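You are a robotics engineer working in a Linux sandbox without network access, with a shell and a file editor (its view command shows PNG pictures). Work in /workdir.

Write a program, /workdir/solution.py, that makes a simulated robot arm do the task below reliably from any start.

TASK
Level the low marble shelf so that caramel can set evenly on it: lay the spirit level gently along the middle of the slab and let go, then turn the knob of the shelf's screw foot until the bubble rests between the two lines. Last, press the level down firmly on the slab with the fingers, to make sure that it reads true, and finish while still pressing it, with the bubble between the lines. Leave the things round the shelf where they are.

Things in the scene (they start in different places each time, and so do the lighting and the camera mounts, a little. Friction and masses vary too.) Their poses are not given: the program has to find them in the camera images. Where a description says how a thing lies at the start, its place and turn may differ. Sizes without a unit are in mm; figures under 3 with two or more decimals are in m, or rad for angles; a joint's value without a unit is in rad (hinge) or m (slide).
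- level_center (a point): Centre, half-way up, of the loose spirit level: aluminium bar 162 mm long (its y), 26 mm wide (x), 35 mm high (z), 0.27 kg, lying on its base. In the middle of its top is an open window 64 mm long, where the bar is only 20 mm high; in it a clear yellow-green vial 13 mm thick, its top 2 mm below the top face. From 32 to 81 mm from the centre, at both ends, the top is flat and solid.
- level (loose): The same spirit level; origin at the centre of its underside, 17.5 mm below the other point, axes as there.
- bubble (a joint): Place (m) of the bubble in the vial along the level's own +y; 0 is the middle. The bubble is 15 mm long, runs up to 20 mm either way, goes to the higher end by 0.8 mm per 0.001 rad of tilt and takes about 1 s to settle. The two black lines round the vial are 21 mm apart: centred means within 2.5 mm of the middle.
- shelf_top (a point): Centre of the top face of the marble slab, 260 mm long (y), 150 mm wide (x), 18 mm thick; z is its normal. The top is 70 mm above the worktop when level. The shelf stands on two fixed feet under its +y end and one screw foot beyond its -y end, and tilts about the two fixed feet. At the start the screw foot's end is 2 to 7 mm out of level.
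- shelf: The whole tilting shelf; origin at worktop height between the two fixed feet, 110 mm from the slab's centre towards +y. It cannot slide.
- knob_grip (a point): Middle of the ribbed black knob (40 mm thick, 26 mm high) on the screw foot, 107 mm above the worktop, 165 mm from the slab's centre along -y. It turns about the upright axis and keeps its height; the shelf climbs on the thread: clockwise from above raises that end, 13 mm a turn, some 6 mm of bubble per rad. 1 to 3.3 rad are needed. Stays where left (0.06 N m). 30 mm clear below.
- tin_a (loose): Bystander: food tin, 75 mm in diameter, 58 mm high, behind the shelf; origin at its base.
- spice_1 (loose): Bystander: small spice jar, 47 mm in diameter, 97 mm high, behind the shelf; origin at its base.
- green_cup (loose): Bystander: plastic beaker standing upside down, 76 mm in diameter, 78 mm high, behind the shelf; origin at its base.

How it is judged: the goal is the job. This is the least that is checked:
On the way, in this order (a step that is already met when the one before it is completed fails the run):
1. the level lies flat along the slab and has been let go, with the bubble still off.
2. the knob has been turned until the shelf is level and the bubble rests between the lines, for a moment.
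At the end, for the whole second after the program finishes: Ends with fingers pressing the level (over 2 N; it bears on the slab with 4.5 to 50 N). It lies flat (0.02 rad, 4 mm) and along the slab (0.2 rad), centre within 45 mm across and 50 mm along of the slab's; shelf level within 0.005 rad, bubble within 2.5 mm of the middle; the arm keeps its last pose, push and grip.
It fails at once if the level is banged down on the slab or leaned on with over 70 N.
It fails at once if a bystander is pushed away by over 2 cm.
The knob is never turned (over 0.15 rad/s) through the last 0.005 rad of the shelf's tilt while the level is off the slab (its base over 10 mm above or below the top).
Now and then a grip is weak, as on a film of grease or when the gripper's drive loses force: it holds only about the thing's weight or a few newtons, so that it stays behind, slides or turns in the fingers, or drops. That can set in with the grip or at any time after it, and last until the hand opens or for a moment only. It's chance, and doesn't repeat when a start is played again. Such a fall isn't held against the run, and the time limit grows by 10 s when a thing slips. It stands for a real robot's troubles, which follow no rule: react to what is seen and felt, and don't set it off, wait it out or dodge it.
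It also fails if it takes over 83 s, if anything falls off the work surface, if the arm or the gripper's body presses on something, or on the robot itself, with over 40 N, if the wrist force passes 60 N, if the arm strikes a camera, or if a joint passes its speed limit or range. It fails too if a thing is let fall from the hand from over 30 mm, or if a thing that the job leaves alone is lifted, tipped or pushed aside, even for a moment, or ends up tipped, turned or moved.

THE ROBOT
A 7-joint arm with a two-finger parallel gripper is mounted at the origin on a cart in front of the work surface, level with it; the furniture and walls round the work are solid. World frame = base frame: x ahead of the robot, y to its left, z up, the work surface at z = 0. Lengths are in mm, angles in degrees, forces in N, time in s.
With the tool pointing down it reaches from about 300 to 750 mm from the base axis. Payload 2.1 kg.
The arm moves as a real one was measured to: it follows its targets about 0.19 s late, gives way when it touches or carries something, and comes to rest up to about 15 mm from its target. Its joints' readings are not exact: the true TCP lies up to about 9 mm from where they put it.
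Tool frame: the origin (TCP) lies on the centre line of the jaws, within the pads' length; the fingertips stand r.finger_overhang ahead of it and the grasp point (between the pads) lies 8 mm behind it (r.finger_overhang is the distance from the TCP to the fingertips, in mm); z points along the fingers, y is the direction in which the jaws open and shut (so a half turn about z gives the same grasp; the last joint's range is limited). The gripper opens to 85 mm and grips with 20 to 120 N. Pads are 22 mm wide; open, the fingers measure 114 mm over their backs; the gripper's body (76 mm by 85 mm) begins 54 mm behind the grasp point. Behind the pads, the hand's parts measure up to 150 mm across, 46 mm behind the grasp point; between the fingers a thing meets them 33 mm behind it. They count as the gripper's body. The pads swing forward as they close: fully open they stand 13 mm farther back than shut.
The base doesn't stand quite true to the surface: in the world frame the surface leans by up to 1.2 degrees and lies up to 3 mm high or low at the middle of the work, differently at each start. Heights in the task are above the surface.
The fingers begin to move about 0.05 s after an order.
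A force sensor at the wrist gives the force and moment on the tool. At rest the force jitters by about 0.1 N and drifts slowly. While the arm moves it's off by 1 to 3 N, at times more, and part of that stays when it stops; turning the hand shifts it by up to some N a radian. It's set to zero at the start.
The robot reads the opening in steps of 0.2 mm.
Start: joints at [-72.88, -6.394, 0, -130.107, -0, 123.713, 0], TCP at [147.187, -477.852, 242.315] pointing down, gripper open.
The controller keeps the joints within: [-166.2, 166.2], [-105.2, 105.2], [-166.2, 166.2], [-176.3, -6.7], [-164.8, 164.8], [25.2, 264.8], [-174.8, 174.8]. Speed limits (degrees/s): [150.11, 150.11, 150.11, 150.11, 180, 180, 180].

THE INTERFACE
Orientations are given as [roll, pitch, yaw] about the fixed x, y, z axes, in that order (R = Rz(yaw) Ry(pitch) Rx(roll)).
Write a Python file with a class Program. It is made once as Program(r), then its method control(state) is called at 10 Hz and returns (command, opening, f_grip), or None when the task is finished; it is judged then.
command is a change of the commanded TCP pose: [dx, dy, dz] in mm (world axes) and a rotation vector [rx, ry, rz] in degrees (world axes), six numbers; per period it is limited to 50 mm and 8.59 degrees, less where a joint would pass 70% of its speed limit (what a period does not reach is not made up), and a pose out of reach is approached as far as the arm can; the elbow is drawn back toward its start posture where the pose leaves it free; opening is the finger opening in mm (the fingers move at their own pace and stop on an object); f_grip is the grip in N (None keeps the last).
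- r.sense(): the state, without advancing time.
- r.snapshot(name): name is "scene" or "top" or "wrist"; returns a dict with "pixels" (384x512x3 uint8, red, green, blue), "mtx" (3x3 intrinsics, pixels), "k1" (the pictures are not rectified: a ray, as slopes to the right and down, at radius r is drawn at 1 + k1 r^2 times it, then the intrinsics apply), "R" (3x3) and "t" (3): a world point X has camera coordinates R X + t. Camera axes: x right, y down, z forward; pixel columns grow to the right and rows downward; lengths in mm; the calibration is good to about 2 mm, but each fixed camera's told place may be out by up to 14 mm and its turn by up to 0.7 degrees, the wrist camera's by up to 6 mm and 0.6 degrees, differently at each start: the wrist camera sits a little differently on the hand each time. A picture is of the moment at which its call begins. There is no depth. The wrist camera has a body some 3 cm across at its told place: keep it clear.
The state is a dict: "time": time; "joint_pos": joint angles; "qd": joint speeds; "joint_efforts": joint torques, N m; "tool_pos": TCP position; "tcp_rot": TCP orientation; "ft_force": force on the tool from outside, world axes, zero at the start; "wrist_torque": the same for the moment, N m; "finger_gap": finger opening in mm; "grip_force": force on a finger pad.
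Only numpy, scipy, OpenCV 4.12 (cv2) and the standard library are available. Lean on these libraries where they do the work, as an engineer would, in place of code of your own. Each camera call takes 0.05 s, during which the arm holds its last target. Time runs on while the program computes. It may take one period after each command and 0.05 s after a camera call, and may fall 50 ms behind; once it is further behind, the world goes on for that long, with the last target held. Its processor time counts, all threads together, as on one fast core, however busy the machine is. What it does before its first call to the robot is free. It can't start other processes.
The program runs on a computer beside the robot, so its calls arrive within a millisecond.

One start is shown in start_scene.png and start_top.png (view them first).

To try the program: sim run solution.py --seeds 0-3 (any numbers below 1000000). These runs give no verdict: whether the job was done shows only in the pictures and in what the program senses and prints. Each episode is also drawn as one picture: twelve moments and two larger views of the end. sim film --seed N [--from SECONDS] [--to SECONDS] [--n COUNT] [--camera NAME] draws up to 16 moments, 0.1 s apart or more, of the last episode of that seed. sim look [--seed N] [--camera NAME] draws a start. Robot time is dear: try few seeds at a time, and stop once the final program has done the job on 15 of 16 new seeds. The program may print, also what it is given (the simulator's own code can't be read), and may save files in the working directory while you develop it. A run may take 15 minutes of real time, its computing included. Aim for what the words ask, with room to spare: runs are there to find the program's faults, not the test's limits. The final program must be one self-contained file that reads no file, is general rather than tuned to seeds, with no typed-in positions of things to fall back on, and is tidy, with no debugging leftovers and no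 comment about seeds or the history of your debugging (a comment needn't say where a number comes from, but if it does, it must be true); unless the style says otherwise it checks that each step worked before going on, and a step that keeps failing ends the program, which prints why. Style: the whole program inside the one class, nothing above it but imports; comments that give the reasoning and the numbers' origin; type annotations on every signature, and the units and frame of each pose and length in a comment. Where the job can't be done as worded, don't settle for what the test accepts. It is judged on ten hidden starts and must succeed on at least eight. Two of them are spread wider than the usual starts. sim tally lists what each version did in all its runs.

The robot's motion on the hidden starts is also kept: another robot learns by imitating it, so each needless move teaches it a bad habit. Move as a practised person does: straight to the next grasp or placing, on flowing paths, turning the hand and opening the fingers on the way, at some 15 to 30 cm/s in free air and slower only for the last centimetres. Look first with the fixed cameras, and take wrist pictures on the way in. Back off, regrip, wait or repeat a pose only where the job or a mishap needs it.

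View /workdir/start_scene.png

View /workdir/start_top.png

```bash
cd /workdir; ls -la; sim --help; sim run --help; sim look --help; sim film --help; python3 -V; nproc
```

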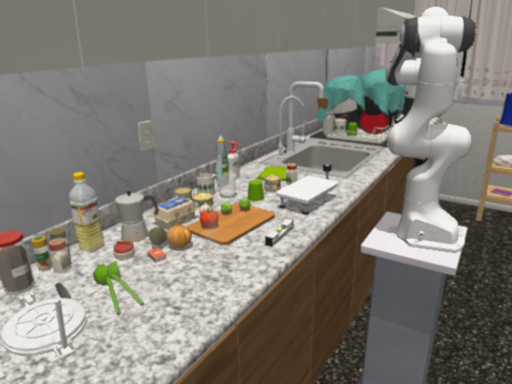

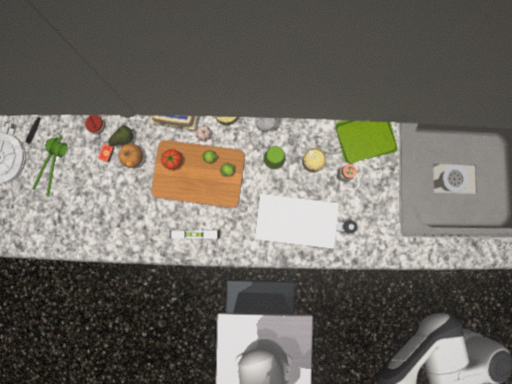

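```text
total 612
drwxr-xr-x  3 agent agent   4096 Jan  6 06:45 .
drwxr-xr-x 23 root  root    4096 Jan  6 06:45 ..
drwxr-xr-x  2 agent agent   4096 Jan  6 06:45 pics
-rw-r--r--  1 agent agent 268560 Jan  1  1970 start_scene.png
-rw-r--r--  1 agent agent 342011 Jan  1  1970 start_top.png
usage: sim [-h] {run,look,film,tally} ...

positional arguments:
  {run,look,film,tally}

options:
  -h, --help            show this help message and exit
usage: sim run [-h] [--seeds SEEDS] [--film] program

positional arguments:
  program

options:
  -h, --help     show this help message and exit
  --seeds SEEDS
  --film
usage: sim look [-h] [--seed SEED] [--camera CAMERA]

options:
  -h, --help       show this help message and exit
  --seed SEED
  --camera CAMERA
usage: sim film [-h] [--seed SEED] [--from START] [--to STOP] [--n N]
                [--camera CAMERA]

options:
  -h, --help       show this help message and exit
  --seed SEED
  --from START
  --to STOP
  --n N
  --camera CAMERA
Python 3.13.15
4
```

```bash
cd /workdir; ls pics; for s in 0 1 2; do sim look --seed $s --camera top; done; sim look --seed 0 --camera wrist; sim look --seed 0; ls pics; sim tally; python3 -c "import cv2,scipy,numpy;print(cv2.__version__,scipy.__version__,numpy.__version__)"; pip list 2>/dev/null
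```

```text
picture: /workdir/pics/look_1.png
picture: /workdir/pics/look_2.png
picture: /workdir/pics/look_3.png
picture: /workdir/pics/look_4.png
picture: /workdir/pics/look_5.png
look_1.png
look_2.png
look_3.png
look_4.png
look_5.png
no runs yet
4.12.0 1.16.1 2.3.5
```

View /workdir/pics/look_1.png

View /workdir/pics/look_2.png

View /workdir/pics/look_4.png

View /workdir/pics/look_5.png

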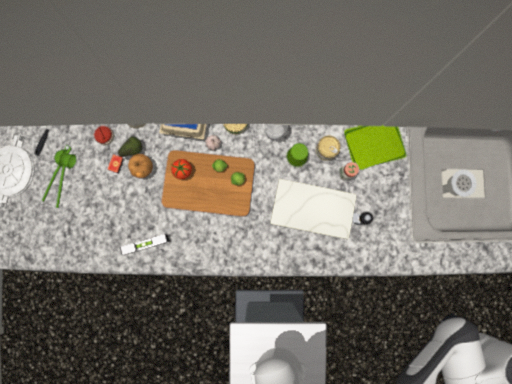

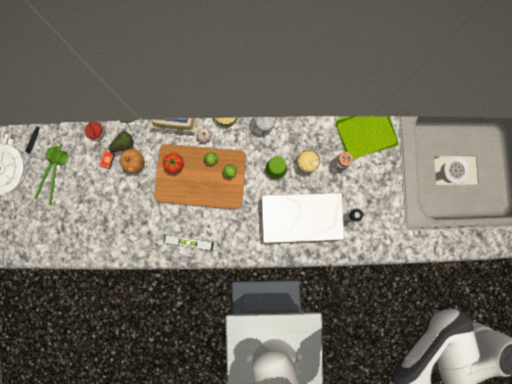

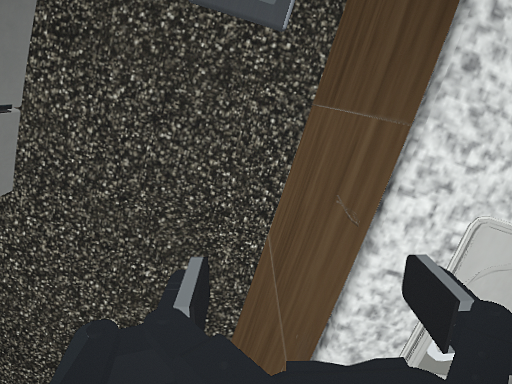

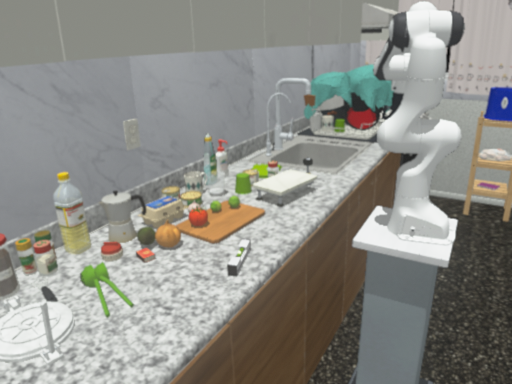

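```bash
cd /workdir; mkdir -p data; cat > grab.py <<'E'
import numpy as np, pickle, os, glob
class Program:
    def __init__(s,r):
        d={n:r.snapshot(n) for n in ("top","scene","wrist")}
        d['state']=r.sense(); d['fo']=r.finger_overhang
        k=len(glob.glob('/workdir/data/s*.pkl'))
        import time
        pickle.dump(d,open('data/s_%d.pkl'%(time.time_ns()),'wb'))
        np.set_printoptions(precision=4,suppress=True)
        if k<2:
            print(d['state'],d['fo'],[a for a in dir(r) if a[0]!='_'])
        for n in ("top","scene","wrist"):
            c=d[n]
            if k<2: print(n,c['mtx'],c['k1'],c['R'],c['t'])
            print(n,-c['R'].T@c['t'])
    def control(s,st): return None
E
time sim run grab.py --seeds 0-3; ls data pics
```

```text
seed 0: ran (1.45 s)
  peaks (forces smoothed over 0.04 s; joint_speed as a share of its limit): {'wrist_N': 0.06, 'joint_speed': 0.0}
  printed:
    {'time': 0.15, 'joint_pos': array([ -72.8807,   -6.2781,   -0.0001, -130.1292,   -0.0001,  123.7228,
              0.0002]), 'qd': array([-0.2145, -0.0907,  0.0163, -0.1443,  0.0642, -0.13  ,  0.053 ]), 'joint_efforts': array([ -0.1039, -26.7158,  -0.1838,  23.1904,   0.693 ,   2.5728,
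             0.0755]), 'tool_pos': array([ 147.0941, -477.5686,  241.1434]), 'tcp_rot': array([180.    ,   0.1283, -72.881 ]), 'ft_force': array([ 0.0078,  0.0526, -0.0853]), 'wrist_torque': array([-0.0049, -0.0152,  0.0059]), 'grip_force': 0.0, 'finger_gap': 85.491} 11.0 ['PlanningError', 'finger_overhang', 'sense', 'snapshot']
    top [[412.8317   0.     255.3941]
     [  0.     412.8317 193.1263]
     [  0.       0.       1.    ]] -0.14854105840337015 [[-0.003  -0.9999 -0.0098]
     [-0.9933  0.0042 -0.1154]
     [ 0.1154  0.0094 -0.9933]] [  79.8264  589.2497 1341.6317]
    top [ 430.7054   64.7577 1401.3788]
    scene [[397.6761   0.     262.3387]
     [  0.     397.6761 185.9642]
     [  0.       0.       1.    ]] -0.061058829503810585 [[-0.8752 -0.483  -0.0281]
     [-0.1545  0.334  -0.9298]
     [ 0.4585 -0.8094 -0.367 ]] [ 492.9181  143.8535 1380.3068]
    scene [-179.1798 1307.2718  654.0978]
    wrist [[335.1458   0.     253.489 ]
     [  0.     335.1458 190.6217]
     [  0.       0.       1.    ]] -0.08560601055948101 [[ 0.9555  0.2949 -0.0008]
     [ 0.283  -0.916   0.2844]
     [ 0.0831 -0.272  -0.9587]] [  21.4205 -515.7567  235.015 ]
    wrist [ 105.9334 -414.8303  372.0078]
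seed 1: ran (1.45 s)
  peaks (forces smoothed over 0.04 s; joint_speed as a share of its limit): {'wrist_N': 0.07, 'joint_speed': 0.0}
  printed:
    top [ 443.0982   74.2069 1389.8353]
    scene [-149.2198 1335.8925  642.712 ]
    wrist [ 105.9272 -414.8292  372.0118]
seed 2: ran (1.45 s)
  peaks (forces smoothed over 0.04 s; joint_speed as a share of its limit): {'wrist_N': 0.06, 'joint_speed': 0.0}
  printed:
    {'time': 0.15, 'joint_pos': array([ -72.8804,   -6.2782,   -0.0003, -130.1294,    0.0001,  123.7227,
             -0.0002]), 'qd': array([-0.0456,  0.0485,  0.0989,  0.0311,  0.0324, -0.088 ,  0.0066]), 'joint_efforts': array([ -0.1743, -26.6662,  -0.3725,  23.2574,   0.6863,   2.4887,
             0.0964]), 'tool_pos': array([ 147.0954, -477.5665,  241.1422]), 'tcp_rot': array([-179.9999,    0.1285,  -72.8804]), 'ft_force': array([-0.0385,  0.0138,  0.0139]), 'wrist_torque': array([0.0058, 0.005 , 0.0044]), 'grip_force': 0.0, 'finger_gap': 85.491} 11.0 ['PlanningError', 'finger_overhang', 'sense', 'snapshot']
    top [[412.8317   0.     255.3941]
     [  0.     412.8317 193.1263]
     [  0.       0.       1.    ]] -0.14854105840337015 [[-0.0305 -0.9993 -0.0223]
     [-0.9923  0.0329 -0.1191]
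     [ 0.1198  0.0185 -0.9926]] [  85.7024  573.554  1364.0309]
    top [ 408.3739   41.5637 1424.2165]
    scene [[397.6761   0.     262.3387]
     [  0.     397.6761 185.9642]
     [  0.       0.       1.    ]] -0.061058829503810585 [[-0.8621 -0.5066 -0.0101]
     [-0.1807  0.3261 -0.9279]
     [ 0.4734 -0.7981 -0.3727]] [ 508.2566  143.0943 1379.3327]
    scene [-188.9061 1311.6717  652.0669]
    wrist [[335.1458   0.     253.489 ]
     [  0.     335.1458 190.6217]
     [  0.       0.       1.    ]] -0.08560601055948101 [[ 0.9555  0.2949 -0.0008]
     [ 0.283  -0.916   0.2844]
     [ 0.0831 -0.272  -0.9587]] [  21.4293 -515.7542  235.0115]
    wrist [ 105.925  -414.8327  372.0023]
seed 3: ran (1.45 s)
  peaks (forces smoothed over 0.04 s; joint_speed as a share of its limit): {'wrist_N': 0.06, 'joint_speed': 0.0}
  printed:
    top [ 399.5921   53.254  1413.2685]
    scene [-187.1315 1330.4327  632.822 ]
    wrist [ 105.9402 -414.8211  372.0162]
4 run
data:
s_1799217991295800595.pkl
s_1799217991309800278.pkl
s_1799217991432086176.pkl
s_1799217993713633127.pkl

pics:
look_1.png
look_2.png
look_3.png
look_4.png
look_5.png

real	0m10.423s
user	0m0.039s
sys	0m0.014s
```

```bash
cd /workdir; sim run grab.py --seeds 4-23 > grab.log; grep -E "^seed|    top \[ ?[0-9]" grab.log > g2.log; cat > idx.py <<'E'
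import re,glob,pickle,numpy as np,os
m={0:430.7054,1:443.0982,2:408.3739,3:399.5921}
s=None
for l in open('g2.log'):
    if l.startswith('seed'): s=int(l.split()[1][:-1])
    else: m[s]=float(l.replace('[',' ').split()[1])
for f in glob.glob('data/s_*.pkl'):
    d=pickle.load(open(f,'rb'));c=d['top'];x=(-c['R'].T@c['t'])[0]
    s=min(m,key=lambda k:abs(m[k]-x)); os.rename(f,f'data/start{s}.pkl')
E
python3 idx.py; ls data; cat > mont.py <<'E'
import pickle,numpy as np,cv2
def proj(c,X):
    p=X@c['R'].T+c['t'];u=p[...,:2]/p[...,2:];u=u*(1+c['k1']*(u**2).sum(-1,keepdims=True));return u*np.diag(c['mtx'])[:2]+c['mtx'][:2,2]
ims=[]
for s in range(24):
    d=pickle.load(open(f'data/start{s}.pkl','rb'));c=d['top']
    xs=np.arange(720,280,-2.);ys=np.arange(600,-450,-2.)
    X=np.stack([*np.meshgrid(xs,ys,indexing='ij'),np.full((len(xs),len(ys)),50.)],-1)
    u=proj(c,X).astype(np.float32)
    im=cv2.remap(c['pixels'],u[...,0],u[...,1],cv2.INTER_CUBIC)[...,::-1].copy()
    cv2.putText(im,str(s),(5,20),0,.7,(0,0,255),2);ims.append(im)
for k in range(2):
  cv2.imwrite(f'm{k}.png',np.vstack([np.hstack(ims[i:i+3]) for i in range(k*12,k*12+12,3)]))
E
python3 mont.py
```

View /workdir/m0.png

View /workdir/m1.png

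```text
start0.pkl
start1.pkl
start10.pkl
start11.pkl
start12.pkl
start13.pkl
start14.pkl
start15.pkl
start16.pkl
start17.pkl
start18.pkl
start19.pkl
start2.pkl
start20.pkl
start21.pkl
start22.pkl
start23.pkl
start3.pkl
start4.pkl
start5.pkl
start6.pkl
start7.pkl
start8.pkl
start9.pkl
```

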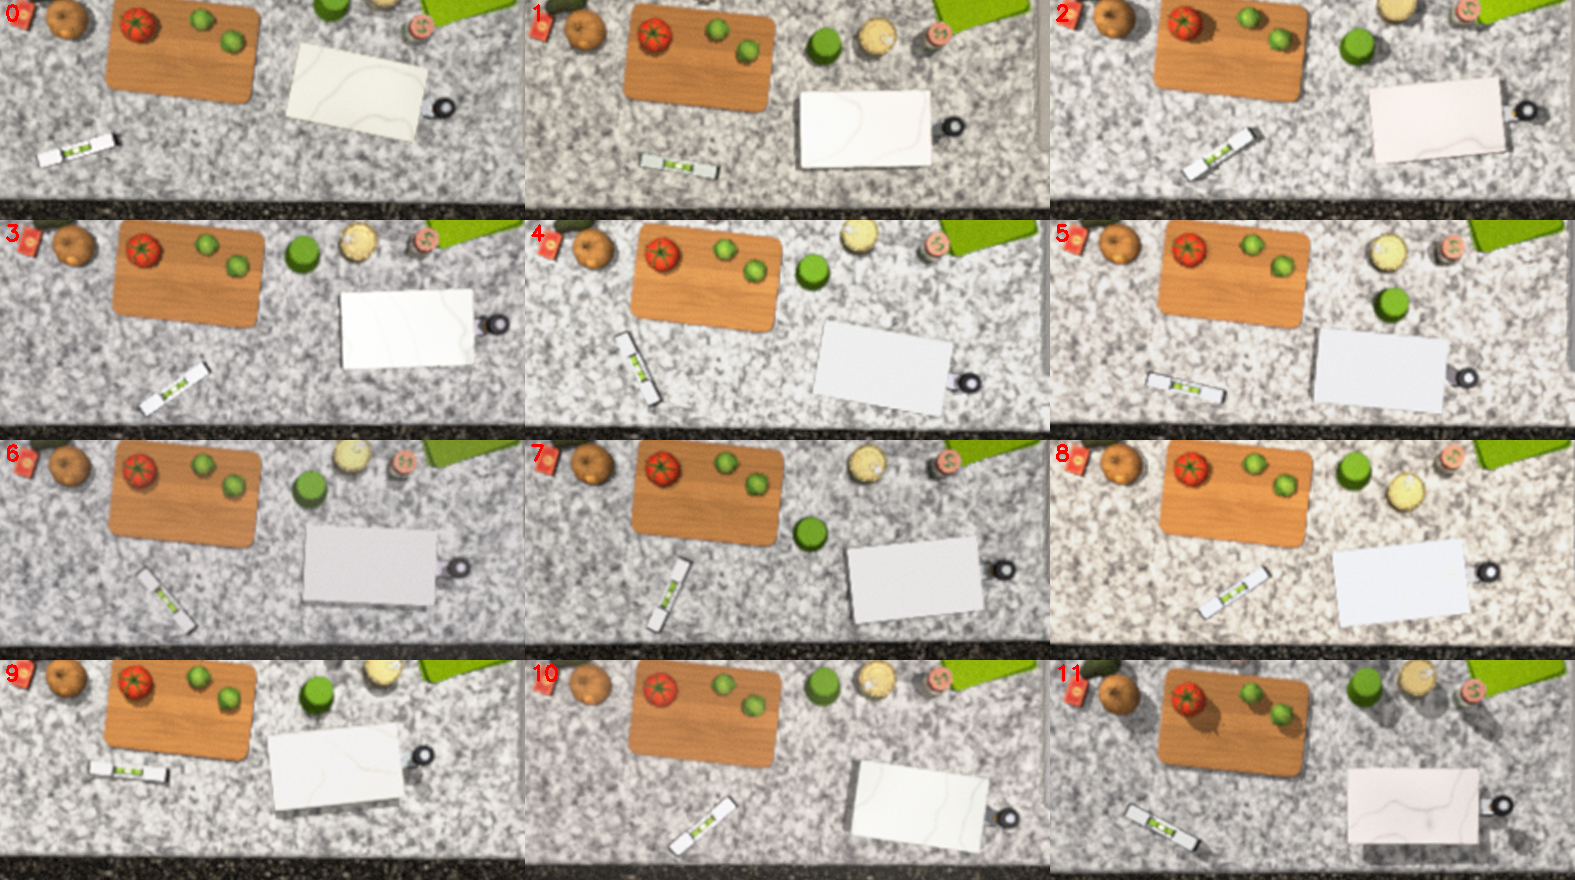

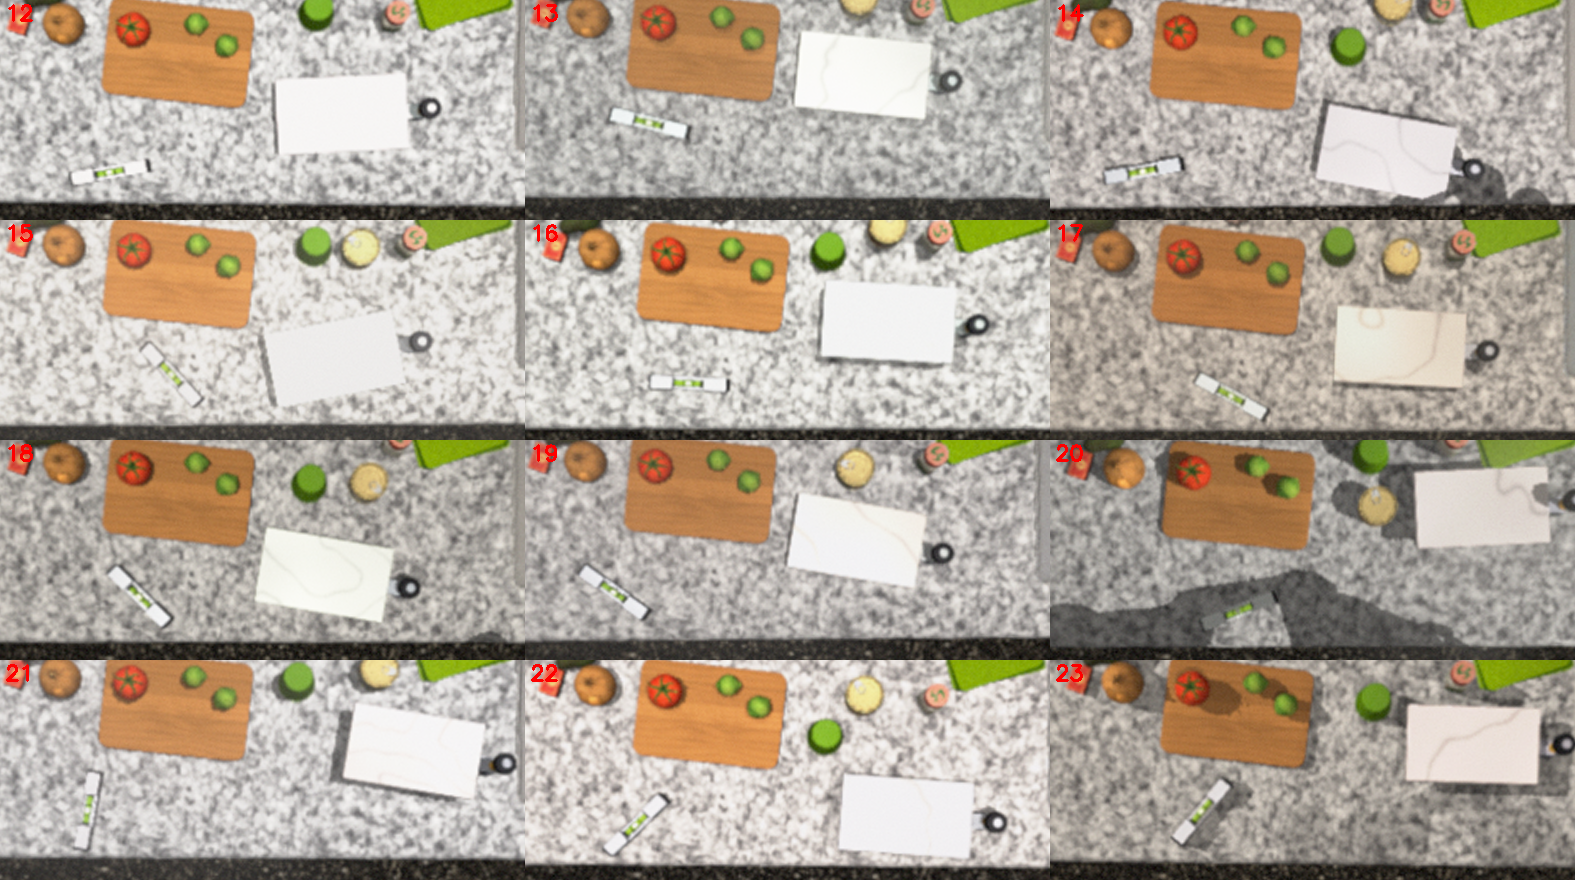

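```bash
cd /workdir; cat > m2.py <<'E'
import pickle,numpy as np,cv2
ims=[]
for s in range(12):
    d=pickle.load(open(f'data/start{s}.pkl','rb'));c=d['wrist']
    ims.append(cv2.resize(c['pixels'][225:384,130:512,::-1],None,fx=1.4,fy=1.4,interpolation=cv2.INTER_CUBIC))
cv2.imwrite('m0.png',np.vstack([np.hstack(ims[i:i+3]) for i in range(0,12,3)]))
ims=[]
for s in (0,6,20,15):
    d=pickle.load(open(f'data/start{s}.pkl','rb'));c=d['top']
    ims.append(cv2.resize(c['pixels'][150:280,100:400,::-1],None,fx=2.8,fy=2.8,interpolation=cv2.INTER_NEAREST))
cv2.imwrite('m1.png',np.vstack([np.hstack(ims[i:i+2]) for i in range(0,4,2)]))
from scipy.spatial.transform import Rotation as Ro
np.set_printoptions(precision=4,suppress=True)
for s in range(3):
    d=pickle.load(open(f'data/start{s}.pkl','rb'));c=d['wrist'];st=d['state']
    Rt=Ro.from_euler('xyz',st['tcp_rot'],degrees=True).as_matrix()
    print(c['R']@Rt, Rt.T@(-c['R'].T@c['t']-st['tool_pos']))
E
python3 m2.py
```

View /workdir/m0.png

View /workdir/m1.png

```text
[[-0.0006 -1.      0.0008]
 [ 0.9581 -0.0008 -0.2865]
 [ 0.2865  0.0006  0.9581]] [ -72.3676   20.8697 -130.7027]
[[-0.0006 -1.      0.0008]
 [ 0.9581 -0.0008 -0.2865]
 [ 0.2865  0.0006  0.9581]] [ -72.3665   20.8766 -130.6983]
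[[-0.0006 -1.      0.0008]
 [ 0.9581 -0.0008 -0.2865]
 [ 0.2865  0.0006  0.9581]] [ -72.3667   20.8793 -130.6981]
```

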